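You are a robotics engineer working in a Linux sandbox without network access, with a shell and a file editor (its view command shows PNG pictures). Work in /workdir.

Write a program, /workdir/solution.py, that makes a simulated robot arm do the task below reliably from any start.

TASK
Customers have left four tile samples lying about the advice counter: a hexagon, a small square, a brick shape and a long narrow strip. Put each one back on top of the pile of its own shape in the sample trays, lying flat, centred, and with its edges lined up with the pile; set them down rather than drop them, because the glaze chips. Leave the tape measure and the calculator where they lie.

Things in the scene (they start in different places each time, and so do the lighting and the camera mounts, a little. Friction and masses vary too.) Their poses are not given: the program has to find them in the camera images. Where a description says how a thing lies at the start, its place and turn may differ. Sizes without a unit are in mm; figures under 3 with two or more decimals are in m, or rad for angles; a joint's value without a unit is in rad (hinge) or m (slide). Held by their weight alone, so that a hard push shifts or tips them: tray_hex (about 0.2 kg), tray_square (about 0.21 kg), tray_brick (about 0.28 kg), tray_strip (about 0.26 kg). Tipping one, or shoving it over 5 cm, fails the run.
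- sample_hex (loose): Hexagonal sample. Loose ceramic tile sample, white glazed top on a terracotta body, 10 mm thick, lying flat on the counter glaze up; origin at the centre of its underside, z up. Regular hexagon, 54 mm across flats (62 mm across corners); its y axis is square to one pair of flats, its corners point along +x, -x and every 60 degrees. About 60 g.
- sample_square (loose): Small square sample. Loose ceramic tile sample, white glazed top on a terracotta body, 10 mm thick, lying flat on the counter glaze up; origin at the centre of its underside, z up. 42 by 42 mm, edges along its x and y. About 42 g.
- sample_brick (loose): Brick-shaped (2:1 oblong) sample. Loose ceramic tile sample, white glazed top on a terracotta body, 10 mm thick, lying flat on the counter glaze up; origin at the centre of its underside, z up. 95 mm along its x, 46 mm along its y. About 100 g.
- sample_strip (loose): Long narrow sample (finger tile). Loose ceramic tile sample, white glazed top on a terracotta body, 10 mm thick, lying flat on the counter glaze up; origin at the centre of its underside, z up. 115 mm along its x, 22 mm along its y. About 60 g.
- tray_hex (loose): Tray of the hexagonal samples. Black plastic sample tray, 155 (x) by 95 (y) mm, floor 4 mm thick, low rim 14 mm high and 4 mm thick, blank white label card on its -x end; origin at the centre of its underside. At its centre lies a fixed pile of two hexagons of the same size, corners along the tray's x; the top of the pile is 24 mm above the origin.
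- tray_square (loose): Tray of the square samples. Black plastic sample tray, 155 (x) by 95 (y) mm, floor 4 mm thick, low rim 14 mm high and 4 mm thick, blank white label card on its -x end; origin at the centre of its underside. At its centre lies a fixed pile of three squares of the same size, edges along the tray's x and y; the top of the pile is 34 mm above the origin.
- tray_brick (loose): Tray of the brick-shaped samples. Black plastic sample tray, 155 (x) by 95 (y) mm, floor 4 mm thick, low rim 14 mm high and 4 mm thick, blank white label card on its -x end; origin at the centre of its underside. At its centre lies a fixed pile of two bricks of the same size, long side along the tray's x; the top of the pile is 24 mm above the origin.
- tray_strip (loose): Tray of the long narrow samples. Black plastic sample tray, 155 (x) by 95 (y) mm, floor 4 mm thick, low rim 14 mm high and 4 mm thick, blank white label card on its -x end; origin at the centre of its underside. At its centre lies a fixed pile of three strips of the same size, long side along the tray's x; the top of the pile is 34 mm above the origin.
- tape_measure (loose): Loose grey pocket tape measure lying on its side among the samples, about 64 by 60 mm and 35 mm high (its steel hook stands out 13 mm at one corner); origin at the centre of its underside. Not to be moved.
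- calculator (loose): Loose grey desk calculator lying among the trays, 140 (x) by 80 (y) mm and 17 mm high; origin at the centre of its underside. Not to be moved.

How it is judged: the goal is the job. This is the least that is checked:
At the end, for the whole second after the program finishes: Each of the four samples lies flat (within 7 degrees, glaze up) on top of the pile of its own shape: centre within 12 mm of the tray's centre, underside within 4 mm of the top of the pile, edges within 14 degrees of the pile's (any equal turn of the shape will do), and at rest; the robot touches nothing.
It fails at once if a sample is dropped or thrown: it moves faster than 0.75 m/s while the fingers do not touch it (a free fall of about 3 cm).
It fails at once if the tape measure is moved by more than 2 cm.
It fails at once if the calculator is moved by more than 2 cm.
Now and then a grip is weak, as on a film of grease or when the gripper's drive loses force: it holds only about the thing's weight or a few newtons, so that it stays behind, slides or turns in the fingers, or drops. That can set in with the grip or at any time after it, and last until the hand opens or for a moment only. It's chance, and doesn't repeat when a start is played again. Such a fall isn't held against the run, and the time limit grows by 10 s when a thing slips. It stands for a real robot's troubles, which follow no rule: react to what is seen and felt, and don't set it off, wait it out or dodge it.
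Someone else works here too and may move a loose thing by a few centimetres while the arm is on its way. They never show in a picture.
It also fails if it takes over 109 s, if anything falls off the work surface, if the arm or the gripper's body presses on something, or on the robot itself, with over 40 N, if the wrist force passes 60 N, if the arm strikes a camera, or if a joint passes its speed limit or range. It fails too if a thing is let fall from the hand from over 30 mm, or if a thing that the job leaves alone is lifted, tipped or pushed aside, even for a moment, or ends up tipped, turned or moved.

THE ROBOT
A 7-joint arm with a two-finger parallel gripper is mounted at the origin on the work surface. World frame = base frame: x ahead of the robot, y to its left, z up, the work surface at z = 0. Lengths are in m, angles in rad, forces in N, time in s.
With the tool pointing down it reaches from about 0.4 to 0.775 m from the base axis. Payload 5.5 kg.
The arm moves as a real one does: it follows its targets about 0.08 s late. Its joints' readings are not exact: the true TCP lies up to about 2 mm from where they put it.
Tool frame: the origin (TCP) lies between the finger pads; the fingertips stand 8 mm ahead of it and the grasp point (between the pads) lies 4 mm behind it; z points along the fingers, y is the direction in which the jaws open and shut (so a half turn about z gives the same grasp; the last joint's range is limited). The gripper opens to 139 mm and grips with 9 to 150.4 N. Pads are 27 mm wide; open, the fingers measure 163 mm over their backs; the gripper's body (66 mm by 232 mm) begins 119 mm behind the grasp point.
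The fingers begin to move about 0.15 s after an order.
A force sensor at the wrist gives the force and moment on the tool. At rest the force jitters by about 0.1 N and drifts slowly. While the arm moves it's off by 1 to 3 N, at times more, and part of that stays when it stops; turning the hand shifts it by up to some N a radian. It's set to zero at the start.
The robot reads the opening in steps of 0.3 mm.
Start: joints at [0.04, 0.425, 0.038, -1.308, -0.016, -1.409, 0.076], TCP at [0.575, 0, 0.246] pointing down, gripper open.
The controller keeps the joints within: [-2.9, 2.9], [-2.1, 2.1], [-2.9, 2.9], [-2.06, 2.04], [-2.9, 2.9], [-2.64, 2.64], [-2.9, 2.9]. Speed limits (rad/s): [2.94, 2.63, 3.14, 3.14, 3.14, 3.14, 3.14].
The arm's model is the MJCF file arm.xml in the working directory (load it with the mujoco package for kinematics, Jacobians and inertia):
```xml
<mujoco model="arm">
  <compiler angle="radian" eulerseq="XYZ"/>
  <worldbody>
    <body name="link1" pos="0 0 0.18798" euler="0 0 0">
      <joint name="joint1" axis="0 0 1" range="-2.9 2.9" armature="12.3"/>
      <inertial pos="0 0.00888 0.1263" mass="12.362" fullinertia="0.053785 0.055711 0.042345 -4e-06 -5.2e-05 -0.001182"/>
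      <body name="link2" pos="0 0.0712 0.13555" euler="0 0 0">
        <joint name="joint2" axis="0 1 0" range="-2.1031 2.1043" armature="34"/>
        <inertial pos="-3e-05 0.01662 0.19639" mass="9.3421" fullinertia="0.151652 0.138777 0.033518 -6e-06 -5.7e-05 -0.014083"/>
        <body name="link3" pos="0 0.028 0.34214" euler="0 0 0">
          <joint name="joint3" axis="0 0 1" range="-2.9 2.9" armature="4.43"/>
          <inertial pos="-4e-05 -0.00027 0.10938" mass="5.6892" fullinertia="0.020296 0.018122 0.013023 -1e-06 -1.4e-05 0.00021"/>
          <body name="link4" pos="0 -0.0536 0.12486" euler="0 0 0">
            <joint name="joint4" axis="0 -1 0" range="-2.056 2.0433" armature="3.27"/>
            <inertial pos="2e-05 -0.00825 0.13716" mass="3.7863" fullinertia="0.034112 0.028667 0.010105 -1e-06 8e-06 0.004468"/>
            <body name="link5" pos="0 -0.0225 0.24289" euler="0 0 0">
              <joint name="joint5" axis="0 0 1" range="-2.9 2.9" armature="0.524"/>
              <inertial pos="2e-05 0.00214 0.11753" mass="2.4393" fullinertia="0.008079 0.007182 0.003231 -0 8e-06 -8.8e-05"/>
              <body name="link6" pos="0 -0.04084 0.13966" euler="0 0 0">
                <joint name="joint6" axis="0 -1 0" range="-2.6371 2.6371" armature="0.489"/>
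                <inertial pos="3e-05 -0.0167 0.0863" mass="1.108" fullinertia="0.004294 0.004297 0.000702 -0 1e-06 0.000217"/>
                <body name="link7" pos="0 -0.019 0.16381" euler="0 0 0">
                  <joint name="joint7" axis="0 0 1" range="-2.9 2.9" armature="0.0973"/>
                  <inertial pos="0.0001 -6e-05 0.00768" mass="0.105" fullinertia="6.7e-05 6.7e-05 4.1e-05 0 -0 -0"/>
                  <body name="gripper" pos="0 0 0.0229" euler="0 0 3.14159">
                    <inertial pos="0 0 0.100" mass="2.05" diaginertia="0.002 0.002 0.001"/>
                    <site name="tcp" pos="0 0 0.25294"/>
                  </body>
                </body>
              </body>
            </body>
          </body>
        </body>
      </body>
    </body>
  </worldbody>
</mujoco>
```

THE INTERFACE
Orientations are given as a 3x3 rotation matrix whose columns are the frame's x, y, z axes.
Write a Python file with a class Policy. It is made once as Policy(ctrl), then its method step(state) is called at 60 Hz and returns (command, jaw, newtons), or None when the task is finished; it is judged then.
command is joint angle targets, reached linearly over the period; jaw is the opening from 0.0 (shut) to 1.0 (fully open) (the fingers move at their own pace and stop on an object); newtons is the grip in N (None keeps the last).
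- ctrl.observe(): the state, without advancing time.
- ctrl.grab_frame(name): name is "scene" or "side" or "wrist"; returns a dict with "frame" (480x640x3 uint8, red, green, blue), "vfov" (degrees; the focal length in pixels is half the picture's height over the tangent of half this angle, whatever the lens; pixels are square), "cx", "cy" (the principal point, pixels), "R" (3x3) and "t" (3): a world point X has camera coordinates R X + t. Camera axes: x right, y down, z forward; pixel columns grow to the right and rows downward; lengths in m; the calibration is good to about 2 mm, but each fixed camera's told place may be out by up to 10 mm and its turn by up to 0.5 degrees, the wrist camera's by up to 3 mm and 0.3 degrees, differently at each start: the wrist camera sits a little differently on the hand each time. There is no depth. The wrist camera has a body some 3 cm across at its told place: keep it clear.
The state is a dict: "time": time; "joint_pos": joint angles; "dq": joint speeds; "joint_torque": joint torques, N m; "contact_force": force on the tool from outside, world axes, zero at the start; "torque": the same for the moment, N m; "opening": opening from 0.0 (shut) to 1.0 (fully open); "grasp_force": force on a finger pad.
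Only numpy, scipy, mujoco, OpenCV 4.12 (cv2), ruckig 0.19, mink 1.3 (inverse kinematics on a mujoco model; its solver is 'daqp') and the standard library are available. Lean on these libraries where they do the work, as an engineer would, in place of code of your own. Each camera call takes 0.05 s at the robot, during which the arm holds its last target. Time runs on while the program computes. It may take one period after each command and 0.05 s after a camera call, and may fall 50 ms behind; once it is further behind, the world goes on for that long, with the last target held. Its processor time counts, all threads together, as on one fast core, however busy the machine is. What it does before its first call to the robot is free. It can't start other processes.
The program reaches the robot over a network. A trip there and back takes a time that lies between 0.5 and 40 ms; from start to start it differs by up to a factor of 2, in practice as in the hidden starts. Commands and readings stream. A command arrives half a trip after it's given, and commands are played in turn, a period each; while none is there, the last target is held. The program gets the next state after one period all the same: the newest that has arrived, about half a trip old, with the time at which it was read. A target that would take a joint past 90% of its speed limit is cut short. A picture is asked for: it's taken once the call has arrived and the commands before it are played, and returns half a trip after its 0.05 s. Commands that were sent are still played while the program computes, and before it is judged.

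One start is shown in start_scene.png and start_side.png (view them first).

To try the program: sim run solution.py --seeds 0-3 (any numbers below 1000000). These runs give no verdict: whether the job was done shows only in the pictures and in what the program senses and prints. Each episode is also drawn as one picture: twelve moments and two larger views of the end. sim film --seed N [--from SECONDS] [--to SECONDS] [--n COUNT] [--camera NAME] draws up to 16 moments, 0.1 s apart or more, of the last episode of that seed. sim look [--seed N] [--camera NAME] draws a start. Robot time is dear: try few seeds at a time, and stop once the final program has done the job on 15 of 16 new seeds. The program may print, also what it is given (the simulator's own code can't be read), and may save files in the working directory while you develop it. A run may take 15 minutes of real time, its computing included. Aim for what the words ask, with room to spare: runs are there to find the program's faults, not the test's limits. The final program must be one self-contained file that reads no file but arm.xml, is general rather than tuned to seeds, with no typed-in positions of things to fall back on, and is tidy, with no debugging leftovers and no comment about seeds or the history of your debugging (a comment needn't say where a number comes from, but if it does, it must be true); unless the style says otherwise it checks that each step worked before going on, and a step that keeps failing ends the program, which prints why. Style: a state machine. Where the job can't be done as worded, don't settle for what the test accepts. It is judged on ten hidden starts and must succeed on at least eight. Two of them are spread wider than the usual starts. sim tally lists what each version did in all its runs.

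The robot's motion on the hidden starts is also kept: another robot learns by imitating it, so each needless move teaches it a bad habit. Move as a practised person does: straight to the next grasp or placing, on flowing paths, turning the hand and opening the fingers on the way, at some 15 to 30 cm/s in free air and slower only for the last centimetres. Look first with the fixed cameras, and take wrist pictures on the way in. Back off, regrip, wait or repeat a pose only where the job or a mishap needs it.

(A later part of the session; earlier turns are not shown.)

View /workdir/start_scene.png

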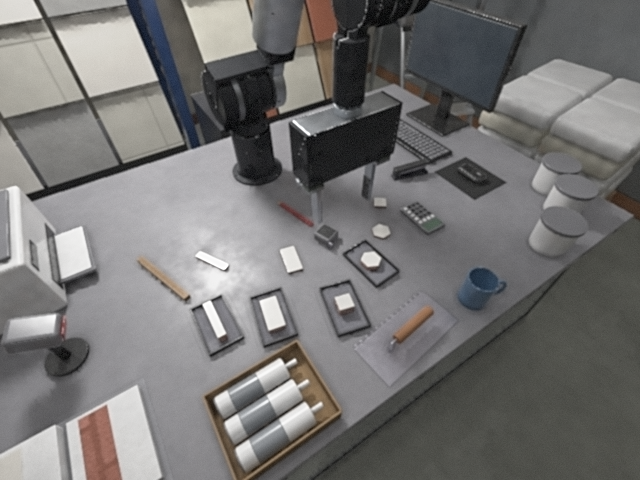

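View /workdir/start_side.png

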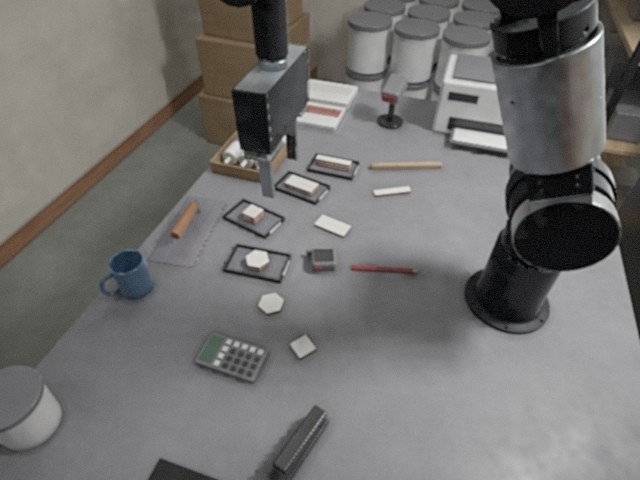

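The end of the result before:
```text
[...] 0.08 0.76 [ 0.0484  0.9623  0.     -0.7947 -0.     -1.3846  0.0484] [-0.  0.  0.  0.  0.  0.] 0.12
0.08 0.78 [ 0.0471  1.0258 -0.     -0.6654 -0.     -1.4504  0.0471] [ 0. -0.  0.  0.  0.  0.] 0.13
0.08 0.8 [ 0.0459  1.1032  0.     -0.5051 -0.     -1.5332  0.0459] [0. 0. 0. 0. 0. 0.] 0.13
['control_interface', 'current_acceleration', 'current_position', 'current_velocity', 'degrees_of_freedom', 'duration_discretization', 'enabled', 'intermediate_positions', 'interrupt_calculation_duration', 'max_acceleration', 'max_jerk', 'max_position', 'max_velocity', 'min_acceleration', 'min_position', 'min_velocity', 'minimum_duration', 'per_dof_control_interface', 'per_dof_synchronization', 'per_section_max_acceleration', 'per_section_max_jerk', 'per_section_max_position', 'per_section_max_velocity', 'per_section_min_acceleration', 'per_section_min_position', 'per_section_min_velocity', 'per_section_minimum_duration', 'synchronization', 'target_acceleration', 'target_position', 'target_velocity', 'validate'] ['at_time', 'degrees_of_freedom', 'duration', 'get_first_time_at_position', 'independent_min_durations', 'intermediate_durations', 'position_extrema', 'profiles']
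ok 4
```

```bash
cd /workdir; cat > dev/p1_head.py <<'E'
"""Put four loose tile samples back on the piles in their trays.

The fixed cameras find the samples and the trays; wrist pictures taken on the
way in correct each grasp and each placing. Policy is the state machine.

Poses are 4x4 matrices. A thing's frame is the one of the task description.
The hand frame lies midway between the fingertips, with z up the fingers, y
along the jaws and x towards the wrist camera.
"""
import itertools
from dataclasses import dataclass
from enum import Enum, auto

import numpy as np
import cv2
import mink
import mujoco
import ruckig
from scipy import ndimage
from scipy.spatial.transform import Rotation

cv2.setNumThreads(1)

DT = 1 / 60

# Things
THICKNESS = 0.010
TRAY_SIZE = (0.155, 0.095)
RIM_WIDTH, RIM_HEIGHT, TRAY_FLOOR = 0.004, 0.014, 0.004

# Robot
JAW_SPAN = 0.139
FINGER_WIDTH, FINGER_THICKNESS = 0.027, 0.012
BODY_SIZE, BODY_START = (0.066, 0.232), 0.131
TCP_IN_HAND = np.array([[1, 0, 0, 0], [0, -1, 0, 0], [0, 0, -1, 0.008], [0, 0, 0, 1.0]])
REACH = (0.34, 0.80)


# ---------------------------------------------------------------- geometry

def pose_at(x=0.0, y=0.0, z=0.0, yaw=0.0):
    c, s = np.cos(yaw), np.sin(yaw)
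    return np.array([[c, -s, 0, x], [s, c, 0, y], [0, 0, 1, z], [0, 0, 0, 1]])


def yaw_of(pose):
    return np.arctan2(pose[1, 0] - pose[0, 1], pose[0, 0] + pose[1, 1])


def tilt_of(pose):
    return np.arccos(np.clip(pose[2, 2], -1, 1))


def wrap(angle, period=2 * np.pi):
    return (angle + period / 2) % period - period / 2


def transform(pose, points):
    return points @ pose[:3, :3].T + pose[:3, 3]


def gap(a, b):
    """Horizontal distance between two poses."""
    return np.hypot(*(a[:2, 3] - b[:2, 3]))


def rectangle(length, width):
    return np.array([[1, 1], [-1, 1], [-1, -1], [1, -1]]) * [length / 2, width / 2]


def hexagon(across_flats):
    angles = np.arange(6) * np.pi / 3
    return np.c_[np.cos(angles), np.sin(angles)] * across_flats / np.sqrt(3)


def prism(outline, bottom, top):
    return np.array([[x, y, z] for x, y in outline for z in (bottom, top)])


@dataclass(frozen=True, eq=False)
class Shape:
    name: str
    outline: np.ndarray
    symmetry: int
    pile_top: float

    @property
    def period(self):
        return 2 * np.pi / self.symmetry

    @property
    def length(self):
        return np.ptp(self.outline[:, 0])

    @property
    def width(self):
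        return np.ptp(self.outline[:, 1])


SHAPES = (
    Shape("hexagon", hexagon(0.054), 6, 0.024),
    Shape("square", rectangle(0.042, 0.042), 4, 0.034),
    Shape("brick", rectangle(0.095, 0.046), 2, 0.024),
    Shape("strip", rectangle(0.115, 0.022), 2, 0.034),
)


E
cat > dev/p2_vision.py <<'E'
# ------------------------------------------------------------------ vision

@dataclass
class Edges:
    """Points along a thing's edges, each with the direction in which it gets darker."""
    points: np.ndarray
    normals: np.ndarray
    sides: np.ndarray
    weights: np.ndarray

    @classmethod
    def around(cls, outline, z, spacing=0.003, darker=1, weight=1.0):
        points, normals, sides = [], [], []
        for side, (a, b) in enumerate(zip(outline, np.roll(outline, -1, axis=0))):
            length = np.linalg.norm(b - a)
            along = (b - a) / length
            for s in np.linspace(0.003, length - 0.003, round(length / spacing)):
                points.append([*(a + s * along), z])
                normals.append([darker * along[1], -darker * along[0], 0])
                sides.append(side)
        return cls(np.array(points), np.array(normals), np.array(sides), np.full(len(sides), weight))

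    def __add__(self, other):
        return Edges(np.r_[self.points, other.points], np.r_[self.normals, other.normals],
                     np.r_[self.sides, other.sides + self.sides.max() + 1],
                     np.r_[self.weights, other.weights])


RIM_EDGES = (
    Edges.around(rectangle(*TRAY_SIZE), RIM_HEIGHT, 0.006, darker=-1, weight=0.2)
    + Edges.around(rectangle(*np.subtract(TRAY_SIZE, 2 * RIM_WIDTH)), RIM_HEIGHT, 0.006, weight=0.2))
SAMPLE_EDGES = {s: Edges.around(s.outline, THICKNESS) for s in SHAPES}
PILE_EDGES = {s: Edges.around(s.outline, s.pile_top) for s in SHAPES}

# How far a fit may stray from its first guess: x, y, z, roll, pitch, yaw.
LYING_FLAT = np.array([0.02, 0.02, 1e-5, 1e-4, 1e-4, 0.5])
LYING_ANYHOW = np.array([0.02, 0.02, 0.02, 0.3, 0.3, 0.5])
IN_THE_JAWS = np.array([0.01, 0.005, 0.001, 0.002, 0.05, 0.05])


@dataclass
class Fit:
    pose: np.ndarray
    quality: float  # 0 to 1: how well the edges in sight match the picture
    seen: float  # share of the edges that is in sight


class View:
    """A picture, its camera, and the part of it that the hand does not hide."""

    def __init__(self, shot):
        self.rgb = shot["frame"]
        height, width = self.rgb.shape[:2]
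        self.focal = height / 2 / np.tan(np.radians(shot["vfov"]) / 2)
        self.K = np.array([[self.focal, 0, shot["cx"]], [0, self.focal, shot["cy"]], [0, 0, 1]])
        self.R, self.t = np.asarray(shot["R"]), np.asarray(shot["t"])
        self.pose = np.eye(4)
        self.pose[:3] = np.c_[self.R.T, -self.R.T @ self.t]
        # The least of the three colours is high on the glaze and low on terracotta and wood.
        red, green, blue = cv2.split(self.rgb)
        self.white = cv2.GaussianBlur(cv2.min(cv2.min(red, green), blue).astype(np.float32), (0, 0), 0.7)
        self.clear = np.zeros((height, width), np.uint8)
        self.clear[4:-4, 4:-4] = 1

    def project(self, points):
        pixels = (points @ self.R.T + self.t) @ self.K.T
        return pixels[:, :2] / np.maximum(pixels[:, 2:], 0.01)

    def hide(self, corners):
        hull = cv2.convexHull(self.project(corners).round().astype(np.int32))
        cv2.fillConvexPoly(self.clear, hull, 0)

    def hide_hand(self, hand, opening, margin):
        self.hide(transform(hand, prism(rectangle(*BODY_SIZE), BODY_START, BODY_START + 0.07)))
        finger = rectangle(FINGER_WIDTH + 2 * margin, FINGER_THICKNESS + 2 * margin)
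        for side in (-1, 1):
            centre = [0, side * (opening + FINGER_THICKNESS) / 2]
            self.hide(transform(hand, prism(finger + centre, 0, BODY_START)))

    def in_sight(self, pixels):
        return self.read(self.clear, pixels, cv2.INTER_NEAREST) > 0

    @staticmethod
    def read(image, pixels, method=cv2.INTER_LINEAR):
        grid = pixels.astype(np.float32).reshape(len(pixels), -1, 2)
        return cv2.remap(image, grid, None, method).reshape(pixels.shape[:-1] + image.shape[2:])

    def from_above(self, image, corner, size, cell, z):
        """The plane at height z as a map, with columns along x and rows along y."""
        plane = self.R @ [[cell, 0, corner[0]], [0, cell, corner[1]], [0, 0, z]]
        plane[:, 2] += self.t
        return cv2.warpPerspective(image, self.K @ plane, tuple(size),
                                   flags=cv2.INTER_LINEAR | cv2.WARP_INVERSE_MAP)

    def slopes(self, corner, size, cell, z):
        """Map of the direction in which it gets darker, of nearly unit length on any clear edge."""
        level = np.log(cv2.GaussianBlur(self.from_above(self.white, corner, size, cell, z), (0, 0), 0.8) + 10)
        slope = -np.dstack([cv2.Sobel(level, -1, 1, 0, scale=1 / 8), cv2.Sobel(level, -1, 0, 1, scale=1 / 8)])
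        clear = cv2.erode(self.from_above(self.clear, corner, size, cell, z), np.ones((3, 3)))
        return slope * (clear / np.sqrt((slope ** 2).sum(axis=2) + 0.03 ** 2))[..., None]

    def rim_as_seen(self, pose):
        """The dark band of a rim is bounded by the foot of each wall that faces the camera."""
        camera = transform(np.linalg.inv(pose), self.pose[:3, 3])
        points = RIM_EDGES.points.copy()
        facing = ((camera - points) * RIM_EDGES.normals).sum(axis=1) < 0
        points[facing, 2] = np.where(RIM_EDGES.sides[facing] < 4, 0, TRAY_FLOOR)
        return Edges(points, RIM_EDGES.normals, RIM_EDGES.sides, RIM_EDGES.weights)

    def match(self, edges, pose, reach):
        """Look for each edge point within reach pixels along its normal.

        Returns the edge's offset in pixels, its clarity from 0 to 1, whether
        it is in sight, and the offset's derivative by a move of the pose.
        """
        points = transform(pose, edges.points)
        pixels = self.project(points)
        along = np.cross([0, 0, 1], edges.normals) @ pose[:3, :3].T
        tangent = self.project(points + 0.001 * along) - pixels
        normal = np.c_[-tangent[:, 1], tangent[:, 0]] / np.linalg.norm(tangent, axis=1, keepdims=True)

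        steps = np.arange(-reach - 1.5, reach + 1.6, 0.5)
        lines = pixels[:, None] + steps[:, None] * normal[:, None]
        profile = self.read(self.white, lines)
        drop = (profile[:, :-4] - profile[:, 4:]) / (profile.max(axis=1, keepdims=True) + 10)
        steps = steps[2:-2]
        peak = np.argmax((drop * (1 - 0.4 * (steps / reach) ** 2))[:, 1:-1], axis=1) + 1
        before, top, after = (drop[np.arange(len(peak)), peak + k] for k in (-1, 0, 1))
        offset = steps[peak] + 0.5 * np.clip((after - before) / np.maximum(2 * (2 * top - before - after), 1e-6), -1, 1)
        clarity = np.clip((top - 0.02) / 0.05, 0, 1)
        visible = self.in_sight(pixels + 2 * normal) & self.in_sight(pixels - 2 * normal)

        local = points @ self.R.T + self.t
        by_point = np.c_[normal, -(normal * local[:, :2]).sum(axis=1) / local[:, 2]]
        by_point = (by_point * self.focal / local[:, 2:]) @ self.R @ pose[:3, :3]
        return offset, clarity, visible, np.c_[by_point, np.cross(edges.points, by_point)]

    def judge(self, edges, pose, tolerance=1.5):
        offset, clarity, visible, _ = self.match(edges, pose, 3)
        score = clarity * np.exp(-0.5 * (offset / tolerance) ** 2)
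        sides = [score[visible & (edges.sides == k)] for k in np.unique(edges.sides)]
        sides = [side.mean() for side in sides if len(side) >= 3]
        quality = 0.7 * score[visible].mean() + 0.3 * min(sides) if len(sides) >= 2 else 0.0
        return Fit(pose, quality, visible.mean())

    def glaze(self, edges, pose):
        """0 to 1: how evenly white the face inside an outline is."""
        inside = np.concatenate([edges.points[::2] * [k, k, 1] for k in (0.2, 0.55)])
        pixels = self.project(transform(pose, inside))
        pixels = pixels[self.in_sight(pixels)]
        if len(pixels) < 4:
            return 0.0
        colours = self.read(self.rgb, pixels).astype(float)
        mean = colours.mean(axis=0)
        uneven = colours.mean(axis=1).std() / (mean.mean() + 1)
        tint = np.ptp(mean) / (mean.mean() + 1)
        return np.clip(1.5 - uneven / 0.12, 0, 1) * np.clip(2 - tint / 0.14, 0, 1)


def refine(views, edges, pose, freedom, reaches=(6, 4, 3, 2, 2)):
    """Robust Gauss-Newton fit of a thing's edges to one or more pictures."""
    moved = np.zeros(6)
    for reach in reaches:
        normal_matrix, pull = np.diag(freedom ** -2.0), -moved / freedom ** 2
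        for view in views:
            offset, clarity, visible, jacobian = view.match(edges, pose, reach)
            weight = edges.weights * clarity * visible / (1 + (2 * offset / reach) ** 2)
            normal_matrix = normal_matrix + jacobian.T @ (weight[:, None] * jacobian)
            pull = pull + jacobian.T @ (weight * offset)
        step = np.linalg.solve(normal_matrix, pull)
        moved += step
        pose = pose @ mink.SE3.exp(step).as_matrix()
    return pose


def search(slopes, layers, corner, cell, yaws, count):
    """The best (x, y, yaw) for a thing, given a slope map for each layer of its edges."""
    half = int(max(np.hypot(*layer.points[:, :2].T).max() for layer in layers) / cell) + 2
    field = cv2.copyMakeBorder(np.dstack(slopes), half, half, half, half, cv2.BORDER_CONSTANT)
    scores = []
    for yaw in yaws:
        turn = pose_at(yaw=yaw)[:2, :2].T
        template = np.zeros((2 * half + 1, 2 * half + 1, len(layers), 2), np.float32)
        for k, layer in enumerate(layers):
            columns, rows = (np.round(layer.points[:, :2] @ turn / cell).astype(int) + half).T
            np.add.at(template[:, :, k], (rows, columns), layer.normals[:, :2] @ turn / len(rows))
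        scores.append(cv2.matchTemplate(field, template.reshape(2 * half + 1, 2 * half + 1, -1), cv2.TM_CCORR))
    scores = np.array(scores)
    best = scores.max(axis=0)
    rows, columns = np.nonzero(best == ndimage.maximum_filter(best, int(0.02 / cell) | 1))
    order = np.argsort(-best[rows, columns])[:count]
    return [(corner[0] + c * cell, corner[1] + r * cell, yaws[scores[:, r, c].argmax()])
            for r, c in zip(rows[order], columns[order])]


def fit_flat(view, edges, pose, reaches=(6, 4, 3, 2, 2)):
    fit = view.judge(edges, refine([view], edges, pose, LYING_FLAT, reaches))
    fit.quality *= view.glaze(edges, fit.pose)
    return fit


def slide_along_ray(view, pose, top, new_top):
    """Where a thing stands if the face seen at height top is really at new_top."""
    camera = view.pose[:3, 3]
    xy = camera[:2] + (pose[:2, 3] - camera[:2]) * (camera[2] - new_top) / (camera[2] - top)
    return pose_at(*xy, 0, yaw_of(pose))


def sightings(view):
    """All that looks like a sample or a pile in one fixed picture, as (shape, is pile, fit)."""
    corner, size, cell, z = (0.14, -0.66), (190, 376), 0.0035, 0.02
    slopes = view.slopes(corner, size, cell, z)
    found = []
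    for shape in SHAPES:
        yaws = np.linspace(0, shape.period, round(shape.period * shape.length / 0.013), endpoint=False)
        for x, y, yaw in search([slopes], [SAMPLE_EDGES[shape]], corner, cell, yaws, 7):
            if not REACH[0] - 0.04 < np.hypot(x, y) < REACH[1]:
                continue
            guess = slide_along_ray(view, pose_at(x, y, 0, yaw), z, THICKNESS)
            loose = fit_flat(view, SAMPLE_EDGES[shape], guess, (2, 2, 2))
            if loose.quality < 0.4:
                continue
            pile = slide_along_ray(view, loose.pose, THICKNESS, shape.pile_top)
            pile = fit_flat(view, PILE_EDGES[shape], pile, (2, 2))
            turns = [pile.pose @ pose_at(yaw=k * shape.period) for k in range(shape.symmetry // 2)]
            rims = [view.judge(view.rim_as_seen(p), refine([view], PILE_EDGES[shape] + view.rim_as_seen(p), p, LYING_FLAT, (3, 2)))
                    for p in turns]
            rim = max(rims, key=lambda fit: fit.quality)
            if rim.quality > 0.35:
                found.append((shape, True, Fit(rim.pose, pile.quality, pile.seen), rim.quality))
            else:
                found.append((shape, False, loose, rim.quality))
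    return found


E
cat > dev/tv.py <<'E'
exec(open('dev/p1_head.py').read()+open('dev/p2_vision.py').read())
import pickle,glob,time,sys
D=[pickle.load(open(f,'rb')) for f in sorted(glob.glob('data/start_*.pkl'))]
hand=pose_at(.5746,0,.238)
for i,d in enumerate(D):
    for c in ('scene','side'):
        t=time.process_time(); v=View(d[c]); v.hide_hand(hand,.139,.008); s=sightings(v)
        print(i,c,round(time.process_time()-t,2))
        for sh,p,f,rq in s: print('    ',sh.name,'PILE' if p else 'loose',f.pose[:2,3].round(3),round(np.degrees(wrap(yaw_of(f.pose),np.pi if p else sh.period))),'q %.2f seen %.2f rim %.2f'%(f.quality,f.seen,rq))
E
python dev/tv.py
```

```text
0 scene 0.7
     hexagon PILE [ 0.532 -0.364] -5 q 0.97 seen 1.00 rim 0.64
     hexagon loose [ 0.489 -0.221] -18 q 0.99 seen 1.00 rim 0.07
     hexagon PILE [0.598 0.392] 18 q 0.79 seen 1.00 rim 0.43
     hexagon loose [ 0.423 -0.06 ] -14 q 0.66 seen 1.00 rim 0.03
     hexagon loose [0.642 0.081] -19 q 0.47 seen 1.00 rim 0.20
     square PILE [0.604 0.382] 6 q 0.97 seen 1.00 rim 0.79
     square loose [ 0.423 -0.061] 32 q 0.99 seen 1.00 rim 0.04
     square loose [ 0.491 -0.221] 2 q 0.50 seen 1.00 rim 0.06
     brick PILE [0.672 0.076] 8 q 0.93 seen 1.00 rim 0.63
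     brick loose [0.37  0.619] 88 q 0.67 seen 1.00 rim 0.32
     strip PILE [0.565 0.24 ] 15 q 0.88 seen 1.00 rim 0.75
     strip PILE [0.588 0.246] 16 q 0.57 seen 1.00 rim 0.36
     strip loose [0.574 0.306] 12 q 0.45 seen 1.00 rim 0.27
     strip loose [0.558 0.302] 15 q 0.55 seen 1.00 rim 0.30
     strip PILE [0.547 0.276] 16 q 0.49 seen 1.00 rim 0.35
     strip loose [0.603 0.312] 7 q 0.41 seen 1.00 rim 0.33
0 side 0.77
     hexagon PILE [ 0.535 -0.346] -5 q 0.94 seen 1.00 rim 0.65
     hexagon loose [ 0.495 -0.21 ] -19 q 0.99 seen 1.00 rim 0.07
     hexagon loose [0.617 0.366] -12 q 0.52 seen 1.00 rim 0.26
     hexagon loose [ 0.429 -0.055] -15 q 0.57 seen 1.00 rim 0.03
     hexagon loose [0.7   0.073] -20 q 0.46 seen 1.00 rim 0.19
     hexagon loose [0.657 0.066] -20 q 0.46 seen 1.00 rim 0.17
     square PILE [0.605 0.377] 6 q 0.93 seen 1.00 rim 0.69
     square loose [ 0.43  -0.054] 33 q 0.99 seen 1.00 rim 0.02
     square PILE [ 0.53  -0.334] 14 q 0.55 seen 1.00 rim 0.36
     square loose [ 0.496 -0.209] 0 q 0.56 seen 1.00 rim 0.09
     square loose [0.705 0.076] 9 q 0.44 seen 1.00 rim 0.28
     square loose [0.651 0.067] 9 q 0.44 seen 1.00 rim 0.19
     brick PILE [0.671 0.081] 9 q 0.97 seen 1.00 rim 0.70
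     brick loose [0.282 0.321] -29 q 1.00 seen 1.00 rim 0.00
     strip PILE [0.567 0.238] 16 q 0.94 seen 1.00 rim 0.65
     strip loose [0.382 0.239] 47 q 0.98 seen 1.00 rim 0.01
     strip loose [0.569 0.27 ] 16 q 0.60 seen 1.00 rim 0.26
     strip loose [0.547 0.264] 15 q 0.61 seen 1.00 rim 0.16
     strip loose [0.759 0.084] -84 q 0.44 seen 1.00 rim 0.05
     strip loose [0.757 0.099] -81 q 0.46 seen 1.00 rim 0.10
1 scene 0.73
     hexagon PILE [ 0.64  -0.067] 0 q 0.95 seen 1.00 rim 0.90
     hexagon loose [0.533 0.1  ] -5 q 1.00 seen 1.00 rim 0.07
     hexagon PILE [0.56  0.349] -12 q 0.79 seen 1.00 rim 0.46
     hexagon loose [ 0.36  -0.193] 19 q 0.61 seen 1.00 rim 0.11
     hexagon loose [0.369 0.587] 18 q 0.72 seen 1.00 rim 0.25
     hexagon loose [ 0.529 -0.199] 25 q 0.42 seen 1.00 rim 0.14
     square PILE [0.566 0.34 ] 1 q 0.98 seen 1.00 rim 0.91
     square loose [ 0.361 -0.193] -28 q 0.99 seen 1.00 rim 0.10
     square loose [0.533 0.098] -18 q 0.57 seen 1.00 rim 0.07
     square loose [0.367 0.581] -9 q 0.67 seen 1.00 rim 0.20
     square loose [ 0.411 -0.108] 12 q 0.52 seen 1.00 rim 0.15
     brick PILE [ 0.562 -0.205] -9 q 0.96 seen 1.00 rim 0.66
     brick loose [ 0.406 -0.082] -77 q 1.00 seen 1.00 rim 0.06
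     brick loose [0.368 0.608] 88 q 0.46 seen 1.00 rim 0.26
     strip PILE [ 0.463 -0.344] -1 q 0.92 seen 1.00 rim 0.62
     strip loose [0.376 0.614] -84 q 0.55 seen 1.00 rim 0.16
1 side 0.78
     hexagon PILE [ 0.645 -0.062] 0 q 0.94 seen 1.00 rim 0.69
     hexagon loose [0.542 0.101] -5 q 0.99 seen 1.00 rim 0.05
     hexagon loose [0.582 0.325] 16 q 0.58 seen 1.00 rim 0.34
     hexagon loose [ 0.596 -0.216] 26 q 0.50 seen 1.00 rim 0.22
     hexagon loose [ 0.552 -0.21 ] 26 q 0.50 seen 1.00 rim 0.21
     hexagon loose [ 0.373 -0.187] 17 q 0.61 seen 1.00 rim 0.04
     hexagon loose [ 0.412 -0.06 ] 13 q 0.40 seen 1.00 rim 0.07
     square PILE [0.574 0.338] 1 q 0.96 seen 1.00 rim 0.62
     square loose [ 0.374 -0.187] -27 q 0.99 seen 1.00 rim 0.06
     square loose [ 0.652 -0.073] 1 q 0.43 seen 1.00 rim 0.34
     square loose [0.542 0.099] 0 q 0.45 seen 1.00 rim 0.05
     square loose [ 0.546 -0.209] -8 q 0.48 seen 1.00 rim 0.20
     square loose [ 0.602 -0.218] -8 q 0.47 seen 1.00 rim 0.24
     square loose [ 0.423 -0.105] 13 q 0.48 seen 1.00 rim 0.06
     brick PILE [ 0.569 -0.198] -9 q 0.97 seen 1.00 rim 0.69
     brick loose [ 0.417 -0.079] -77 q 1.00 seen 1.00 rim 0.04
     brick PILE [ 0.545 -0.194] -9 q 0.53 seen 1.00 rim 0.40
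     strip loose [0.341 0.29 ] 62 q 0.99 seen 1.00 rim 0.01
     strip PILE [ 0.472 -0.334] 0 q 0.98 seen 1.00 rim 0.62
     strip loose [ 0.464 -0.305] 0 q 0.69 seen 1.00 rim 0.18
     strip loose [ 0.484 -0.306] -1 q 0.70 seen 1.00 rim 0.31
     strip loose [ 0.432 -0.306] 1 q 0.46 seen 1.00 rim 0.18
2 scene 0.73
     hexagon PILE [ 0.625 -0.32 ] 3 q 0.98 seen 1.00 rim 0.68
     hexagon loose [ 0.564 -0.092] 9 q 0.99 seen 1.00 rim 0.11
     hexagon loose [ 0.695 -0.038] -19 q 0.66 seen 1.00 rim 0.27
     hexagon loose [0.521 0.422] -9 q 0.52 seen 1.00 rim 0.22
     square PILE [ 0.706 -0.049] 8 q 0.97 seen 1.00 rim 0.88
     square loose [ 0.565 -0.093] 0 q 0.59 seen 1.00 rim 0.16
     square loose [ 0.342 -0.301] -35 q 0.52 seen 1.00 rim 0.07
     square loose [0.568 0.437] 19 q 0.53 seen 1.00 rim 0.21
     brick PILE [0.551 0.415] 17 q 1.00 seen 1.00 rim 0.84
     brick loose [ 0.32  -0.285] -36 q 0.99 seen 1.00 rim 0.04
     brick loose [0.388 0.593] 90 q 0.61 seen 1.00 rim 0.24
     strip PILE [0.607 0.099] 10 q 0.94 seen 1.00 rim 0.76
     strip loose [ 0.457 -0.231] 12 q 1.00 seen 1.00 rim 0.03
     strip PILE [0.628 0.103] 12 q 0.61 seen 1.00 rim 0.35
     strip loose [ 0.667 -0.258] 3 q 0.54 seen 1.00 rim 0.14
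     strip loose [ 0.632 -0.26 ] 3 q 0.55 seen 1.00 rim 0.16
2 side 0.74
     hexagon PILE [ 0.625 -0.329] 3 q 0.88 seen 1.00 rim 0.71
     hexagon loose [ 0.564 -0.096] 9 q 0.97 seen 1.00 rim 0.12
     hexagon PILE [ 0.712 -0.061] 10 q 0.77 seen 1.00 rim 0.39
     hexagon loose [ 0.334 -0.305] -1 q 0.51 seen 1.00 rim 0.12
     square loose [0.38 0.32] -41 q 0.98 seen 1.00 rim 0.02
     square PILE [ 0.707 -0.052] 8 q 0.95 seen 1.00 rim 0.71
     square loose [ 0.636 -0.348] -37 q 0.51 seen 1.00 rim 0.32
     square loose [ 0.564 -0.096] -20 q 0.51 seen 1.00 rim 0.07
     square loose [ 0.338 -0.309] -35 q 0.49 seen 1.00 rim 0.10
     brick PILE [0.55  0.422] 17 q 0.93 seen 1.00 rim 0.73
     brick loose [ 0.316 -0.292] -36 q 0.97 seen 1.00 rim 0.11
     strip PILE [0.607 0.098] 10 q 0.86 seen 1.00 rim 0.69
     strip loose [ 0.455 -0.237] 12 q 0.98 seen 1.00 rim 0.06
     strip loose [0.587 0.126] 9 q 0.60 seen 1.00 rim 0.11
     strip loose [0.613 0.13 ] 9 q 0.65 seen 1.00 rim 0.18
     strip loose [ 0.656 -0.218] -87 q 0.46 seen 1.00 rim 0.29
3 scene 0.77
     hexagon PILE [ 0.612 -0.376] 9 q 0.98 seen 1.00 rim 0.81
     hexagon PILE [0.504 0.414] 29 q 0.82 seen 1.00 rim 0.40
     hexagon loose [ 0.586 -0.103] 15 q 0.56 seen 1.00 rim 0.13
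     hexagon loose [ 0.556 -0.228] -22 q 0.43 seen 1.00 rim 0.19
     hexagon loose [ 0.359 -0.273] 14 q 0.44 seen 1.00 rim 0.06
     square PILE [0.51  0.404] 19 q 0.98 seen 1.00 rim 0.73
     square loose [ 0.587 -0.102] 43 q 0.98 seen 1.00 rim 0.18
     square loose [ 0.365 -0.274] -13 q 0.55 seen 1.00 rim 0.04
     square loose [0.385 0.567] -7 q 0.66 seen 1.00 rim 0.20
     square loose [ 0.563 -0.227] 13 q 0.44 seen 1.00 rim 0.33
     brick PILE [ 0.545 -0.236] 11 q 0.99 seen 1.00 rim 0.66
     brick loose [ 0.339 -0.269] -12 q 0.99 seen 1.00 rim 0.03
     brick loose [0.387 0.593] 87 q 0.51 seen 1.00 rim 0.32
     strip PILE [0.529 0.217] 2 q 0.93 seen 1.00 rim 0.80
     strip loose [0.488 0.065] -58 q 0.95 seen 1.00 rim 0.04
     strip loose [0.521 0.185] 1 q 0.58 seen 1.00 rim 0.22
     strip loose [0.544 0.186] 3 q 0.51 seen 1.00 rim 0.13
3 side 0.83
     hexagon loose [0.29  0.348] -22 q 0.97 seen 1.00 rim 0.02
     hexagon PILE [ 0.602 -0.371] 9 q 0.92 seen 1.00 rim 0.72
     hexagon PILE [0.507 0.405] 24 q 0.50 seen 1.00 rim 0.48
     hexagon loose [ 0.578 -0.099] 5 q 0.64 seen 1.00 rim 0.10
     hexagon loose [ 0.518 -0.252] -23 q 0.52 seen 1.00 rim 0.22
     hexagon loose [ 0.349 -0.269] 28 q 0.50 seen 1.00 rim 0.11
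     hexagon loose [ 0.562 -0.243] -22 q 0.52 seen 1.00 rim 0.20
     square PILE [0.504 0.408] 19 q 0.88 seen 1.00 rim 0.68
     square loose [ 0.578 -0.098] 44 q 0.96 seen 1.00 rim 0.06
     square loose [ 0.605 -0.39 ] -16 q 0.50 seen 1.00 rim 0.34
     square loose [ 0.512 -0.253] 12 q 0.48 seen 1.00 rim 0.23
     square loose [ 0.356 -0.27 ] -11 q 0.52 seen 1.00 rim 0.13
     square loose [ 0.303 -0.259] -10 q 0.49 seen 1.00 rim 0.04
     brick PILE [ 0.536 -0.23 ] 11 q 0.97 seen 1.00 rim 0.75
     brick loose [ 0.33  -0.265] -12 q 0.97 seen 1.00 rim 0.07
     brick PILE [ 0.514 -0.234] 10 q 0.54 seen 1.00 rim 0.41
     strip loose [0.481 0.069] -58 q 0.97 seen 1.00 rim 0.03
     strip PILE [0.522 0.222] 1 q 0.92 seen 1.00 rim 0.75
     strip loose [0.533 0.251] 1 q 0.54 seen 1.00 rim 0.22
     strip loose [0.509 0.251] 0 q 0.55 seen 1.00 rim 0.11
4 scene 0.6
     hexagon PILE [0.684 0.048] 17 q 0.97 seen 1.00 rim 0.88
     hexagon loose [0.522 0.079] 3 q 0.99 seen 1.00 rim 0.08
     hexagon PILE [ 0.592 -0.318] -30 q 0.59 seen 1.00 rim 0.36
     hexagon loose [ 0.405 -0.143] -17 q 0.63 seen 1.00 rim 0.04
     hexagon loose [ 0.533 -0.084] -13 q 0.48 seen 1.00 rim 0.12
     square PILE [ 0.598 -0.318] -16 q 0.98 seen 1.00 rim 0.71
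     square loose [ 0.406 -0.143] 24 q 0.99 seen 1.00 rim 0.07
     square loose [0.521 0.082] 1 q 0.49 seen 1.00 rim 0.08
     square PILE [0.615 0.236] 16 q 0.49 seen 1.00 rim 0.35
     square loose [ 0.535 -0.079] -11 q 0.49 seen 1.00 rim 0.19
     brick PILE [0.636 0.247] 14 q 0.97 seen 1.00 rim 0.87
     brick loose [ 0.529 -0.105] 78 q 0.99 seen 1.00 rim 0.07
     brick loose [0.378 0.611] 89 q 0.60 seen 1.00 rim 0.27
     strip loose [ 0.367 -0.261] 10 q 0.99 seen 1.00 rim 0.01
     strip PILE [ 0.67  -0.141] 4 q 0.98 seen 1.00 rim 0.88
     strip PILE [ 0.694 -0.139] 4 q 0.55 seen 1.00 rim 0.39
     strip loose [ 0.687 -0.171] 3 q 0.56 seen 1.00 rim 0.06
4 side 0.63
     hexagon PILE [0.695 0.05 ] 16 q 0.90 seen 1.00 rim 0.75
     hexagon loose [0.534 0.081] 4 q 0.95 seen 1.00 rim 0.06
     hexagon PILE [ 0.612 -0.326] -27 q 0.82 seen 1.00 rim 0.40
     hexagon loose [ 0.418 -0.139] 16 q 0.68 seen 1.00 rim 0.04
     hexagon loose [ 0.545 -0.08 ] -18 q 0.45 seen 1.00 rim 0.07
     hexagon loose [0.634 0.235] -20 q 0.42 seen 1.00 rim 0.16
     square loose [ 0.417 -0.138] 23 q 0.97 seen 1.00 rim 0.01
     square PILE [ 0.608 -0.314] -16 q 0.95 seen 1.00 rim 0.75
     square loose [ 0.546 -0.074] -14 q 0.47 seen 1.00 rim 0.06
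     brick PILE [0.649 0.249] 14 q 0.84 seen 1.00 rim 0.78
     brick loose [ 0.541 -0.101] 78 q 0.98 seen 1.00 rim 0.04
     strip loose [ 0.378 -0.255] 9 q 0.97 seen 1.00 rim 0.10
     strip loose [ 0.689 -0.105] 2 q 0.73 seen 1.00 rim 0.22
     strip loose [ 0.667 -0.106] 3 q 0.62 seen 1.00 rim 0.16
5 scene 0.59
     hexagon PILE [ 0.611 -0.371] 15 q 0.98 seen 1.00 rim 0.83
     hexagon loose [ 0.436 -0.329] -28 q 0.99 seen 1.00 rim 0.03
     hexagon loose [0.597 0.04 ] 25 q 0.75 seen 1.00 rim 0.33
     hexagon loose [0.406 0.196] 6 q 0.71 seen 1.00 rim 0.04
     square PILE [0.611 0.025] -20 q 0.97 seen 1.00 rim 0.74
     square loose [0.407 0.196] -38 q 0.98 seen 1.00 rim 0.02
     square loose [ 0.438 -0.331] 17 q 0.49 seen 1.00 rim 0.05
     brick PILE [ 0.599 -0.212] -2 q 0.98 seen 1.00 rim 0.80
     brick PILE [0.392 0.581] 88 q 0.66 seen 1.00 rim 0.37
     strip PILE [0.491 0.346] -7 q 0.94 seen 1.00 rim 0.81
     strip loose [ 0.415 -0.175] -81 q 0.99 seen 1.00 rim 0.05
     strip loose [0.502 0.311] -7 q 0.41 seen 1.00 rim 0.17
     strip loose [0.623 0.189] -6 q 0.51 seen 1.00 rim 0.13
5 side 0.68
     hexagon PILE [ 0.61  -0.356] 14 q 0.93 seen 1.00 rim 0.77
     hexagon loose [ 0.438 -0.315] -29 q 0.99 seen 1.00 rim 0.05
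     hexagon PILE [0.615 0.027] -30 q 0.73 seen 1.00 rim 0.41
     hexagon loose [ 0.639 -0.219] -29 q 0.50 seen 1.00 rim 0.25
     hexagon loose [ 0.582 -0.215] 30 q 0.51 seen 1.00 rim 0.21
     hexagon loose [0.407 0.203] 13 q 0.47 seen 1.00 rim 0.01
     square loose [0.408 0.204] -38 q 0.98 seen 1.00 rim 0.03
     square PILE [0.611 0.035] -19 q 0.95 seen 1.00 rim 0.78
     square loose [ 0.617 -0.375] -37 q 0.53 seen 1.00 rim 0.24
     square loose [ 0.436 -0.315] 0 q 0.52 seen 1.00 rim 0.05
     square loose [0.302 0.35 ] -1 q 0.42 seen 1.00 rim 0.02
     square loose [ 0.576 -0.214] -1 q 0.47 seen 1.00 rim 0.14
     brick loose [0.302 0.323] 89 q 0.98 seen 1.00 rim 0.01
     brick PILE [ 0.598 -0.201] -3 q 0.97 seen 1.00 rim 0.80
     strip PILE [0.492 0.355] -7 q 0.93 seen 1.00 rim 0.85
     strip loose [ 0.416 -0.162] -81 q 0.98 seen 1.00 rim 0.01
     strip loose [0.508 0.382] -6 q 0.49 seen 1.00 rim 0.14
     strip loose [0.481 0.386] -7 q 0.50 seen 1.00 rim 0.03
     strip loose [ 0.353 -0.461] 19 q 0.41 seen 1.00 rim 0.09
6 scene 0.53
     hexagon PILE [ 0.508 -0.324] 0 q 0.97 seen 1.00 rim 0.78
     hexagon loose [0.46  0.271] -25 q 0.99 seen 1.00 rim 0.14
     hexagon PILE [0.682 0.199] 16 q 0.70 seen 1.00 rim 0.42
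     hexagon loose [ 0.668 -0.137] 23 q 0.42 seen 1.00 rim 0.16
     hexagon loose [ 0.529 -0.052] 11 q 0.59 seen 1.00 rim 0.14
     square PILE [0.686 0.191] 0 q 0.98 seen 1.00 rim 0.94
     square loose [ 0.528 -0.052] -22 q 0.99 seen 1.00 rim 0.20
     square loose [0.459 0.272] 19 q 0.65 seen 1.00 rim 0.11
     square loose [ 0.435 -0.144] -33 q 0.47 seen 1.00 rim 0.01
     brick PILE [ 0.653 -0.139] -13 q 0.98 seen 1.00 rim 0.75
     brick loose [ 0.412 -0.13 ] -31 q 0.99 seen 1.00 rim 0.03
     brick loose [0.376 0.615] 88 q 0.60 seen 1.00 rim 0.23
     strip PILE [0.539 0.067] -20 q 0.98 seen 1.00 rim 0.84
     strip loose [ 0.332 -0.277] 68 q 0.99 seen 1.00 rim 0.08
     strip loose [0.542 0.032] -19 q 0.50 seen 1.00 rim 0.08
     strip loose [0.519 0.04 ] -20 q 0.52 seen 1.00 rim 0.11
6 side 0.77
     hexagon loose [0.467 0.267] -25 q 0.98 seen 1.00 rim 0.10
     hexagon PILE [ 0.519 -0.323] 1 q 0.94 seen 1.00 rim 0.70
     hexagon PILE [0.698 0.185] -9 q 0.66 seen 1.00 rim 0.36
     hexagon loose [ 0.539 -0.053] 17 q 0.65 seen 1.00 rim 0.14
     hexagon PILE [ 0.64  -0.131] -16 q 0.56 seen 0.88 rim 0.41
     hexagon loose [ 0.405 -0.119] 6 q 0.47 seen 1.00 rim 0.08
     hexagon loose [ 0.441 -0.141] 5 q 0.48 seen 1.00 rim 0.08
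     square PILE [0.692 0.191] 1 q 0.94 seen 1.00 rim 0.74
     square loose [ 0.538 -0.052] -22 q 0.97 seen 1.00 rim 0.20
     square PILE [ 0.516 -0.311] -15 q 0.57 seen 1.00 rim 0.39
     brick loose [ 0.423 -0.13 ] -31 q 0.97 seen 1.00 rim 0.07
     brick PILE [ 0.661 -0.135] -11 q 0.88 seen 0.73 rim 0.75
     strip PILE [0.547 0.067] -19 q 0.92 seen 1.00 rim 0.71
     strip loose [ 0.345 -0.277] 68 q 0.98 seen 1.00 rim 0.02
     strip loose [0.544 0.099] -20 q 0.59 seen 1.00 rim 0.10
     strip loose [0.567 0.091] -20 q 0.64 seen 1.00 rim 0.18
     strip loose [0.677 0.223] 2 q 0.50 seen 1.00 rim 0.04
     strip loose [0.702 0.224] 1 q 0.59 seen 1.00 rim 0.12
7 scene 0.81
     hexagon PILE [0.678 0.085] 2 q 0.97 seen 1.00 rim 0.93
     hexagon loose [ 0.375 -0.378] -7 q 0.99 seen 1.00 rim 0.10
     hexagon PILE [0.545 0.243] -14 q 0.74 seen 1.00 rim 0.39
     hexagon loose [0.414 0.204] -14 q 0.70 seen 0.83 rim 0.08
     square PILE [0.551 0.236] -2 q 0.99 seen 1.00 rim 0.93
     square loose [0.414 0.201] -9 q 0.99 seen 0.89 rim 0.14
     square loose [ 0.373 -0.377] 40 q 0.49 seen 1.00 rim 0.15
     square loose [ 0.569 -0.407] 17 q 0.41 seen 1.00 rim 0.32
     square PILE [ 0.531 -0.422] 16 q 0.44 seen 1.00 rim 0.39
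     brick PILE [ 0.551 -0.414] 16 q 0.97 seen 1.00 rim 0.66
     brick loose [ 0.437 -0.229] -8 q 0.92 seen 1.00 rim 0.05
     brick loose [0.381 0.601] 88 q 0.43 seen 1.00 rim 0.27
     strip PILE [ 0.614 -0.18 ] -9 q 0.99 seen 1.00 rim 0.84
     strip loose [ 0.566 -0.011] 5 q 1.00 seen 1.00 rim 0.05
     strip loose [ 0.625 -0.211] -8 q 0.59 seen 1.00 rim 0.05
7 side 0.81
     hexagon PILE [0.679 0.084] 1 q 0.90 seen 1.00 rim 0.81
     hexagon loose [ 0.37  -0.375] -6 q 0.97 seen 1.00 rim 0.12
     hexagon PILE [0.557 0.231] 4 q 0.65 seen 1.00 rim 0.46
     hexagon loose [ 0.573 -0.426] -11 q 0.54 seen 1.00 rim 0.24
     hexagon loose [ 0.529 -0.438] -21 q 0.54 seen 1.00 rim 0.32
     hexagon loose [ 0.456 -0.229] 26 q 0.51 seen 1.00 rim 0.13
     hexagon loose [ 0.413 -0.222] 24 q 0.50 seen 1.00 rim 0.09
     square PILE [0.554 0.237] -3 q 0.90 seen 1.00 rim 0.78
     square loose [0.416 0.205] -9 q 0.98 seen 1.00 rim 0.09
     square loose [ 0.37  -0.375] -15 q 0.61 seen 1.00 rim 0.07
     square loose [ 0.579 -0.424] 16 q 0.48 seen 1.00 rim 0.24
     square loose [ 0.523 -0.439] 14 q 0.49 seen 1.00 rim 0.26
     brick PILE [ 0.546 -0.413] 15 q 0.97 seen 1.00 rim 0.72
     brick loose [ 0.435 -0.226] -9 q 0.98 seen 1.00 rim 0.07
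     strip loose [ 0.566 -0.01 ] 4 q 0.98 seen 1.00 rim 0.11
     strip PILE [ 0.611 -0.18 ] -10 q 0.94 seen 0.89 rim 0.75
     strip loose [ 0.604 -0.149] -10 q 0.81 seen 0.96 rim 0.12
8 scene 0.81
     hexagon PILE [0.53  0.356] 1 q 0.98 seen 1.00 rim 0.92
     hexagon loose [ 0.431 -0.251] 7 q 0.99 seen 1.00 rim 0.03
     hexagon PILE [0.598 0.161] -7 q 0.75 seen 1.00 rim 0.59
     hexagon loose [0.409 0.161] -13 q 0.69 seen 1.00 rim 0.03
     hexagon loose [ 0.716 -0.117] -21 q 0.43 seen 1.00 rim 0.17
     square loose [0.409 0.16 ] 21 q 0.99 seen 1.00 rim 0.05
     square PILE [0.603 0.157] -9 q 0.98 seen 1.00 rim 0.92
     square PILE [0.534 0.346] 14 q 0.59 seen 1.00 rim 0.48
     square loose [ 0.429 -0.251] -37 q 0.52 seen 1.00 rim 0.03
     square loose [ 0.667 -0.126] 8 q 0.46 seen 1.00 rim 0.28
     square loose [0.533 0.008] 43 q 0.48 seen 1.00 rim 0.04
     brick PILE [ 0.702 -0.126] 10 q 0.99 seen 1.00 rim 0.74
     brick loose [0.514 0.027] -46 q 0.99 seen 1.00 rim 0.03
     brick loose [0.402 0.584] 86 q 0.60 seen 1.00 rim 0.24
     strip PILE [ 0.597 -0.402] 17 q 0.99 seen 1.00 rim 0.85
     strip loose [ 0.443 -0.066] -61 q 0.99 seen 1.00 rim 0.03
     strip loose [ 0.62  -0.425] 18 q 0.50 seen 1.00 rim 0.05
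8 side 0.83
     hexagon PILE [0.51 0.36] 1 q 0.90 seen 1.00 rim 0.75
     hexagon loose [ 0.413 -0.261] 6 q 0.98 seen 1.00 rim 0.03
     hexagon loose [0.595 0.137] 11 q 0.69 seen 1.00 rim 0.34
     hexagon loose [0.481 0.037] -10 q 0.42 seen 1.00 rim 0.07
     hexagon loose [0.389 0.158] -16 q 0.51 seen 1.00 rim 0.01
     hexagon loose [0.511 0.005] -10 q 0.43 seen 1.00 rim 0.06
     square loose [0.389 0.158] 22 q 0.97 seen 1.00 rim 0.03
     square PILE [0.586 0.155] -9 q 0.92 seen 1.00 rim 0.82
     square loose [ 0.411 -0.263] 19 q 0.51 seen 1.00 rim 0.02
     square loose [0.477 0.041] 42 q 0.45 seen 1.00 rim 0.06
     square loose [0.516 0.001] 42 q 0.46 seen 1.00 rim 0.04
     brick loose [0.496 0.021] -47 q 0.97 seen 1.00 rim 0.02
     brick loose [ 0.679 -0.047] 18 q 0.41 seen 1.00 rim 0.25
     strip loose [ 0.424 -0.073] -61 q 0.98 seen 1.00 rim 0.01
     strip PILE [ 0.581 -0.415] 17 q 0.95 seen 1.00 rim 0.61
     strip loose [ 0.564 -0.39 ] 17 q 0.64 seen 1.00 rim 0.12
     strip loose [ 0.585 -0.383] 18 q 0.64 seen 1.00 rim 0.11
     strip loose [0.778 0.082] -84 q 0.52 seen 1.00 rim 0.09
     strip loose [ 0.285 -0.512] 21 q 0.46 seen 1.00 rim 0.09
     strip loose [ 0.321 -0.498] 20 q 0.45 seen 1.00 rim 0.08
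9 scene 0.79
     hexagon PILE [ 0.6   -0.187] 17 q 0.95 seen 1.00 rim 0.89
     hexagon loose [0.417 0.187] -21 q 0.98 seen 1.00 rim 0.04
     hexagon PILE [ 0.478 -0.35 ] -27 q 0.60 seen 1.00 rim 0.36
     hexagon loose [0.537 0.14 ] 9 q 0.70 seen 1.00 rim 0.08
     hexagon loose [0.701 0.102] -21 q 0.43 seen 1.00 rim 0.24
     square PILE [ 0.485 -0.35 ] -17 q 0.98 seen 1.00 rim 0.78
     square loose [0.537 0.14 ] -44 q 0.97 seen 1.00 rim 0.06
     square loose [0.416 0.188] 37 q 0.58 seen 1.00 rim 0.05
     square loose [0.453 0.055] 2 q 0.47 seen 1.00 rim 0.09
     brick PILE [0.686 0.088] 12 q 0.84 seen 1.00 rim 0.82
     brick loose [0.375 0.609] 89 q 0.67 seen 1.00 rim 0.33
     strip PILE [ 0.538 -0.063] 19 q 0.94 seen 1.00 rim 0.81
     strip loose [ 0.392 -0.145] 89 q 0.99 seen 1.00 rim 0.09
     strip PILE [ 0.56  -0.055] 21 q 0.55 seen 1.00 rim 0.37
     strip loose [ 0.574 -0.129] 13 q 0.45 seen 1.00 rim 0.27
     strip PILE [ 0.553 -0.104] 19 q 0.54 seen 1.00 rim 0.43
     strip PILE [0.343 0.525] 84 q 0.66 seen 1.00 rim 0.44
9 side 0.83
     hexagon loose [0.423 0.197] -21 q 0.99 seen 1.00 rim 0.02
     hexagon PILE [ 0.602 -0.163] 17 q 0.96 seen 1.00 rim 0.71
     hexagon PILE [ 0.491 -0.335] -4 q 0.78 seen 1.00 rim 0.42
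     hexagon loose [0.672 0.088] -20 q 0.46 seen 1.00 rim 0.17
     hexagon loose [0.714 0.097] -19 q 0.47 seen 1.00 rim 0.17
     hexagon loose [0.411 0.068] -28 q 0.46 seen 1.00 rim 0.07
     hexagon loose [0.541 0.153] 7 q 0.46 seen 1.00 rim 0.05
     square PILE [ 0.489 -0.322] -17 q 0.98 seen 1.00 rim 0.61
     square loose [0.54  0.153] -45 q 0.99 seen 1.00 rim 0.03
     square loose [ 0.604 -0.177] 1 q 0.50 seen 1.00 rim 0.30
     square loose [0.422 0.197] 0 q 0.42 seen 1.00 rim 0.03
     square loose [0.405 0.067] 1 q 0.47 seen 1.00 rim 0.06
     square loose [0.666 0.088] 13 q 0.45 seen 1.00 rim 0.20
     square loose [ 0.509 -0.073] 32 q 0.41 seen 1.00 rim 0.16
     brick PILE [0.686 0.104] 12 q 0.97 seen 1.00 rim 0.74
     brick loose [0.431 0.068] 1 q 0.99 seen 1.00 rim 0.06
     strip PILE [ 0.541 -0.044] 19 q 0.96 seen 1.00 rim 0.76
     strip loose [ 0.399 -0.125] 88 q 0.99 seen 1.00 rim 0.00
     strip PILE [ 0.555 -0.079] 18 q 0.57 seen 1.00 rim 0.47
     strip loose [ 0.59  -0.095] 18 q 0.53 seen 1.00 rim 0.32
     strip loose [ 0.542 -0.011] 17 q 0.62 seen 1.00 rim 0.17
     strip loose [ 0.52  -0.018] 18 q 0.60 seen 1.00 rim 0.16
10 scene 0.77
     hexagon PILE [0.655 0.265] -7 q 0.97 seen 1.00 rim 0.86
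     hexagon loose [0.571 0.143] -1 q 0.99 seen 1.00 rim 0.11
     hexagon loose [0.649 0.035] -9 q 0.73 seen 1.00 rim 0.33
     square PILE [0.662 0.022] 7 q 0.97 seen 1.00 rim 0.79
     square loose [ 0.442 -0.146] 11 q 1.00 seen 1.00 rim 0.04
     square PILE [0.658 0.258] -2 q 0.49 seen 1.00 rim 0.61
     square loose [0.572 0.14 ] -17 q 0.56 seen 1.00 rim 0.10
     square PILE [ 0.656 -0.322] 4 q 0.46 seen 1.00 rim 0.42
     brick PILE [ 0.625 -0.323] 4 q 0.99 seen 1.00 rim 0.74
     brick loose [0.478 0.343] 22 q 0.99 seen 1.00 rim 0.08
     brick PILE [0.401 0.601] 84 q 0.45 seen 1.00 rim 0.39
     brick loose [0.408 0.578] -44 q 0.50 seen 1.00 rim 0.30
     strip PILE [0.508 0.517] -10 q 0.96 seen 1.00 rim 0.80
     strip loose [ 0.41 -0.29] -53 q 1.00 seen 1.00 rim 0.03
     strip loose [0.515 0.486] -10 q 0.65 seen 1.00 rim 0.14
     strip loose [ 0.668 -0.26 ] 5 q 0.51 seen 1.00 rim 0.13
     strip loose [0.521 0.578] -7 q 0.55 seen 1.00 rim 0.25
     strip loose [0.531 0.576] -6 q 0.58 seen 1.00 rim 0.24
10 side 0.84
     hexagon PILE [0.645 0.269] -7 q 0.91 seen 1.00 rim 0.74
     hexagon loose [0.563 0.147] 0 q 0.99 seen 1.00 rim 0.07
     hexagon PILE [0.656 0.023] 0 q 0.71 seen 1.00 rim 0.52
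     hexagon loose [ 0.435 -0.138] -9 q 0.57 seen 1.00 rim 0.03
     hexagon loose [ 0.602 -0.328] -26 q 0.53 seen 1.00 rim 0.21
     hexagon loose [ 0.646 -0.325] -12 q 0.52 seen 0.95 rim 0.34
     square PILE [0.652 0.031] 7 q 0.97 seen 1.00 rim 0.70
     square loose [ 0.436 -0.137] 11 q 0.99 seen 1.00 rim 0.01
     square loose [0.563 0.149] 0 q 0.44 seen 1.00 rim 0.03
     square loose [0.495 0.354] 23 q 0.45 seen 1.00 rim 0.09
     square loose [ 0.651 -0.324] 4 q 0.51 seen 1.00 rim 0.27
     square loose [ 0.596 -0.328] 4 q 0.51 seen 1.00 rim 0.28
     brick PILE [ 0.617 -0.309] 4 q 0.99 seen 0.99 rim 0.69
     brick loose [0.471 0.343] 22 q 0.99 seen 1.00 rim 0.00
     strip PILE [0.499 0.516] -10 q 0.95 seen 1.00 rim 0.73
     strip loose [ 0.404 -0.279] -52 q 0.99 seen 1.00 rim 0.03
     strip PILE [0.47  0.521] -10 q 0.49 seen 1.00 rim 0.40
     strip loose [ 0.627 -0.221] 4 q 0.56 seen 0.80 rim 0.32
11 scene 0.8
     hexagon PILE [0.523 0.432] -10 q 0.98 seen 1.00 rim 0.92
     hexagon loose [0.52  0.052] -13 q 0.99 seen 1.00 rim 0.03
     hexagon loose [ 0.549 -0.44 ] -16 q 0.61 seen 1.00 rim 0.28
     hexagon loose [ 0.412 -0.114] -10 q 0.58 seen 1.00 rim 0.04
     hexagon loose [0.377 0.574] 4 q 0.74 seen 1.00 rim 0.23
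     square PILE [ 0.565 -0.438] -2 q 0.97 seen 1.00 rim 0.65
     square loose [ 0.413 -0.115] -15 q 0.99 seen 1.00 rim 0.06
     square PILE [0.529 0.425] -17 q 0.60 seen 1.00 rim 0.52
     square loose [0.519 0.052] 0 q 0.62 seen 1.00 rim 0.04
     square loose [0.373 0.564] -13 q 0.65 seen 1.00 rim 0.26
     square loose [ 0.581 -0.288] -3 q 0.45 seen 1.00 rim 0.33
     brick PILE [ 0.618 -0.291] -2 q 0.98 seen 1.00 rim 0.69
     brick loose [ 0.32  -0.325] -70 q 0.99 seen 1.00 rim 0.08
     brick loose [0.375 0.591] 86 q 0.51 seen 1.00 rim 0.28
     strip PILE [ 0.627 -0.085] 16 q 0.99 seen 1.00 rim 0.94
     strip loose [ 0.499 -0.165] 75 q 0.99 seen 1.00 rim 0.11
     strip loose [ 0.625 -0.115] 15 q 0.56 seen 1.00 rim 0.19
     strip loose [ 0.65  -0.108] 17 q 0.53 seen 1.00 rim 0.06
     strip PILE [ 0.648 -0.079] 17 q 0.55 seen 1.00 rim 0.43
11 side 0.87
     hexagon PILE [0.539 0.441] -10 q 0.94 seen 1.00 rim 0.71
     hexagon loose [0.537 0.057] -12 q 0.99 seen 1.00 rim 0.03
     hexagon PILE [ 0.587 -0.448] 20 q 0.82 seen 1.00 rim 0.37
     hexagon loose [ 0.43  -0.111] 17 q 0.61 seen 1.00 rim 0.04
     hexagon PILE [ 0.659 -0.288] -7 q 0.50 seen 1.00 rim 0.54
     hexagon loose [ 0.618 -0.302] 28 q 0.52 seen 1.00 rim 0.23
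     hexagon loose [ 0.331 -0.302] 13 q 0.43 seen 1.00 rim 0.04
     square PILE [ 0.583 -0.435] -1 q 0.95 seen 1.00 rim 0.71
     square loose [ 0.43  -0.111] -14 q 0.99 seen 1.00 rim 0.03
     square loose [0.536 0.057] -18 q 0.43 seen 1.00 rim 0.03
     square loose [ 0.612 -0.301] -2 q 0.49 seen 1.00 rim 0.17
     square loose [ 0.67  -0.304] 0 q 0.50 seen 1.00 rim 0.33
     square loose [ 0.328 -0.296] 19 q 0.48 seen 1.00 rim 0.02
     brick PILE [ 0.635 -0.287] -3 q 0.96 seen 1.00 rim 0.71
     brick loose [ 0.338 -0.322] -70 q 0.99 seen 1.00 rim 0.04
     brick PILE [ 0.61  -0.285] -3 q 0.50 seen 1.00 rim 0.37
     strip PILE [ 0.646 -0.081] 16 q 0.89 seen 1.00 rim 0.74
     strip loose [ 0.517 -0.16 ] 75 q 0.99 seen 1.00 rim 0.04
     strip loose [ 0.649 -0.048] 17 q 0.66 seen 1.00 rim 0.18
     strip loose [ 0.627 -0.054] 17 q 0.64 seen 1.00 rim 0.11
     strip PILE [ 0.63  -0.085] 16 q 0.56 seen 1.00 rim 0.43
     strip loose [ 0.611 -0.059] 17 q 0.51 seen 1.00 rim 0.10
```

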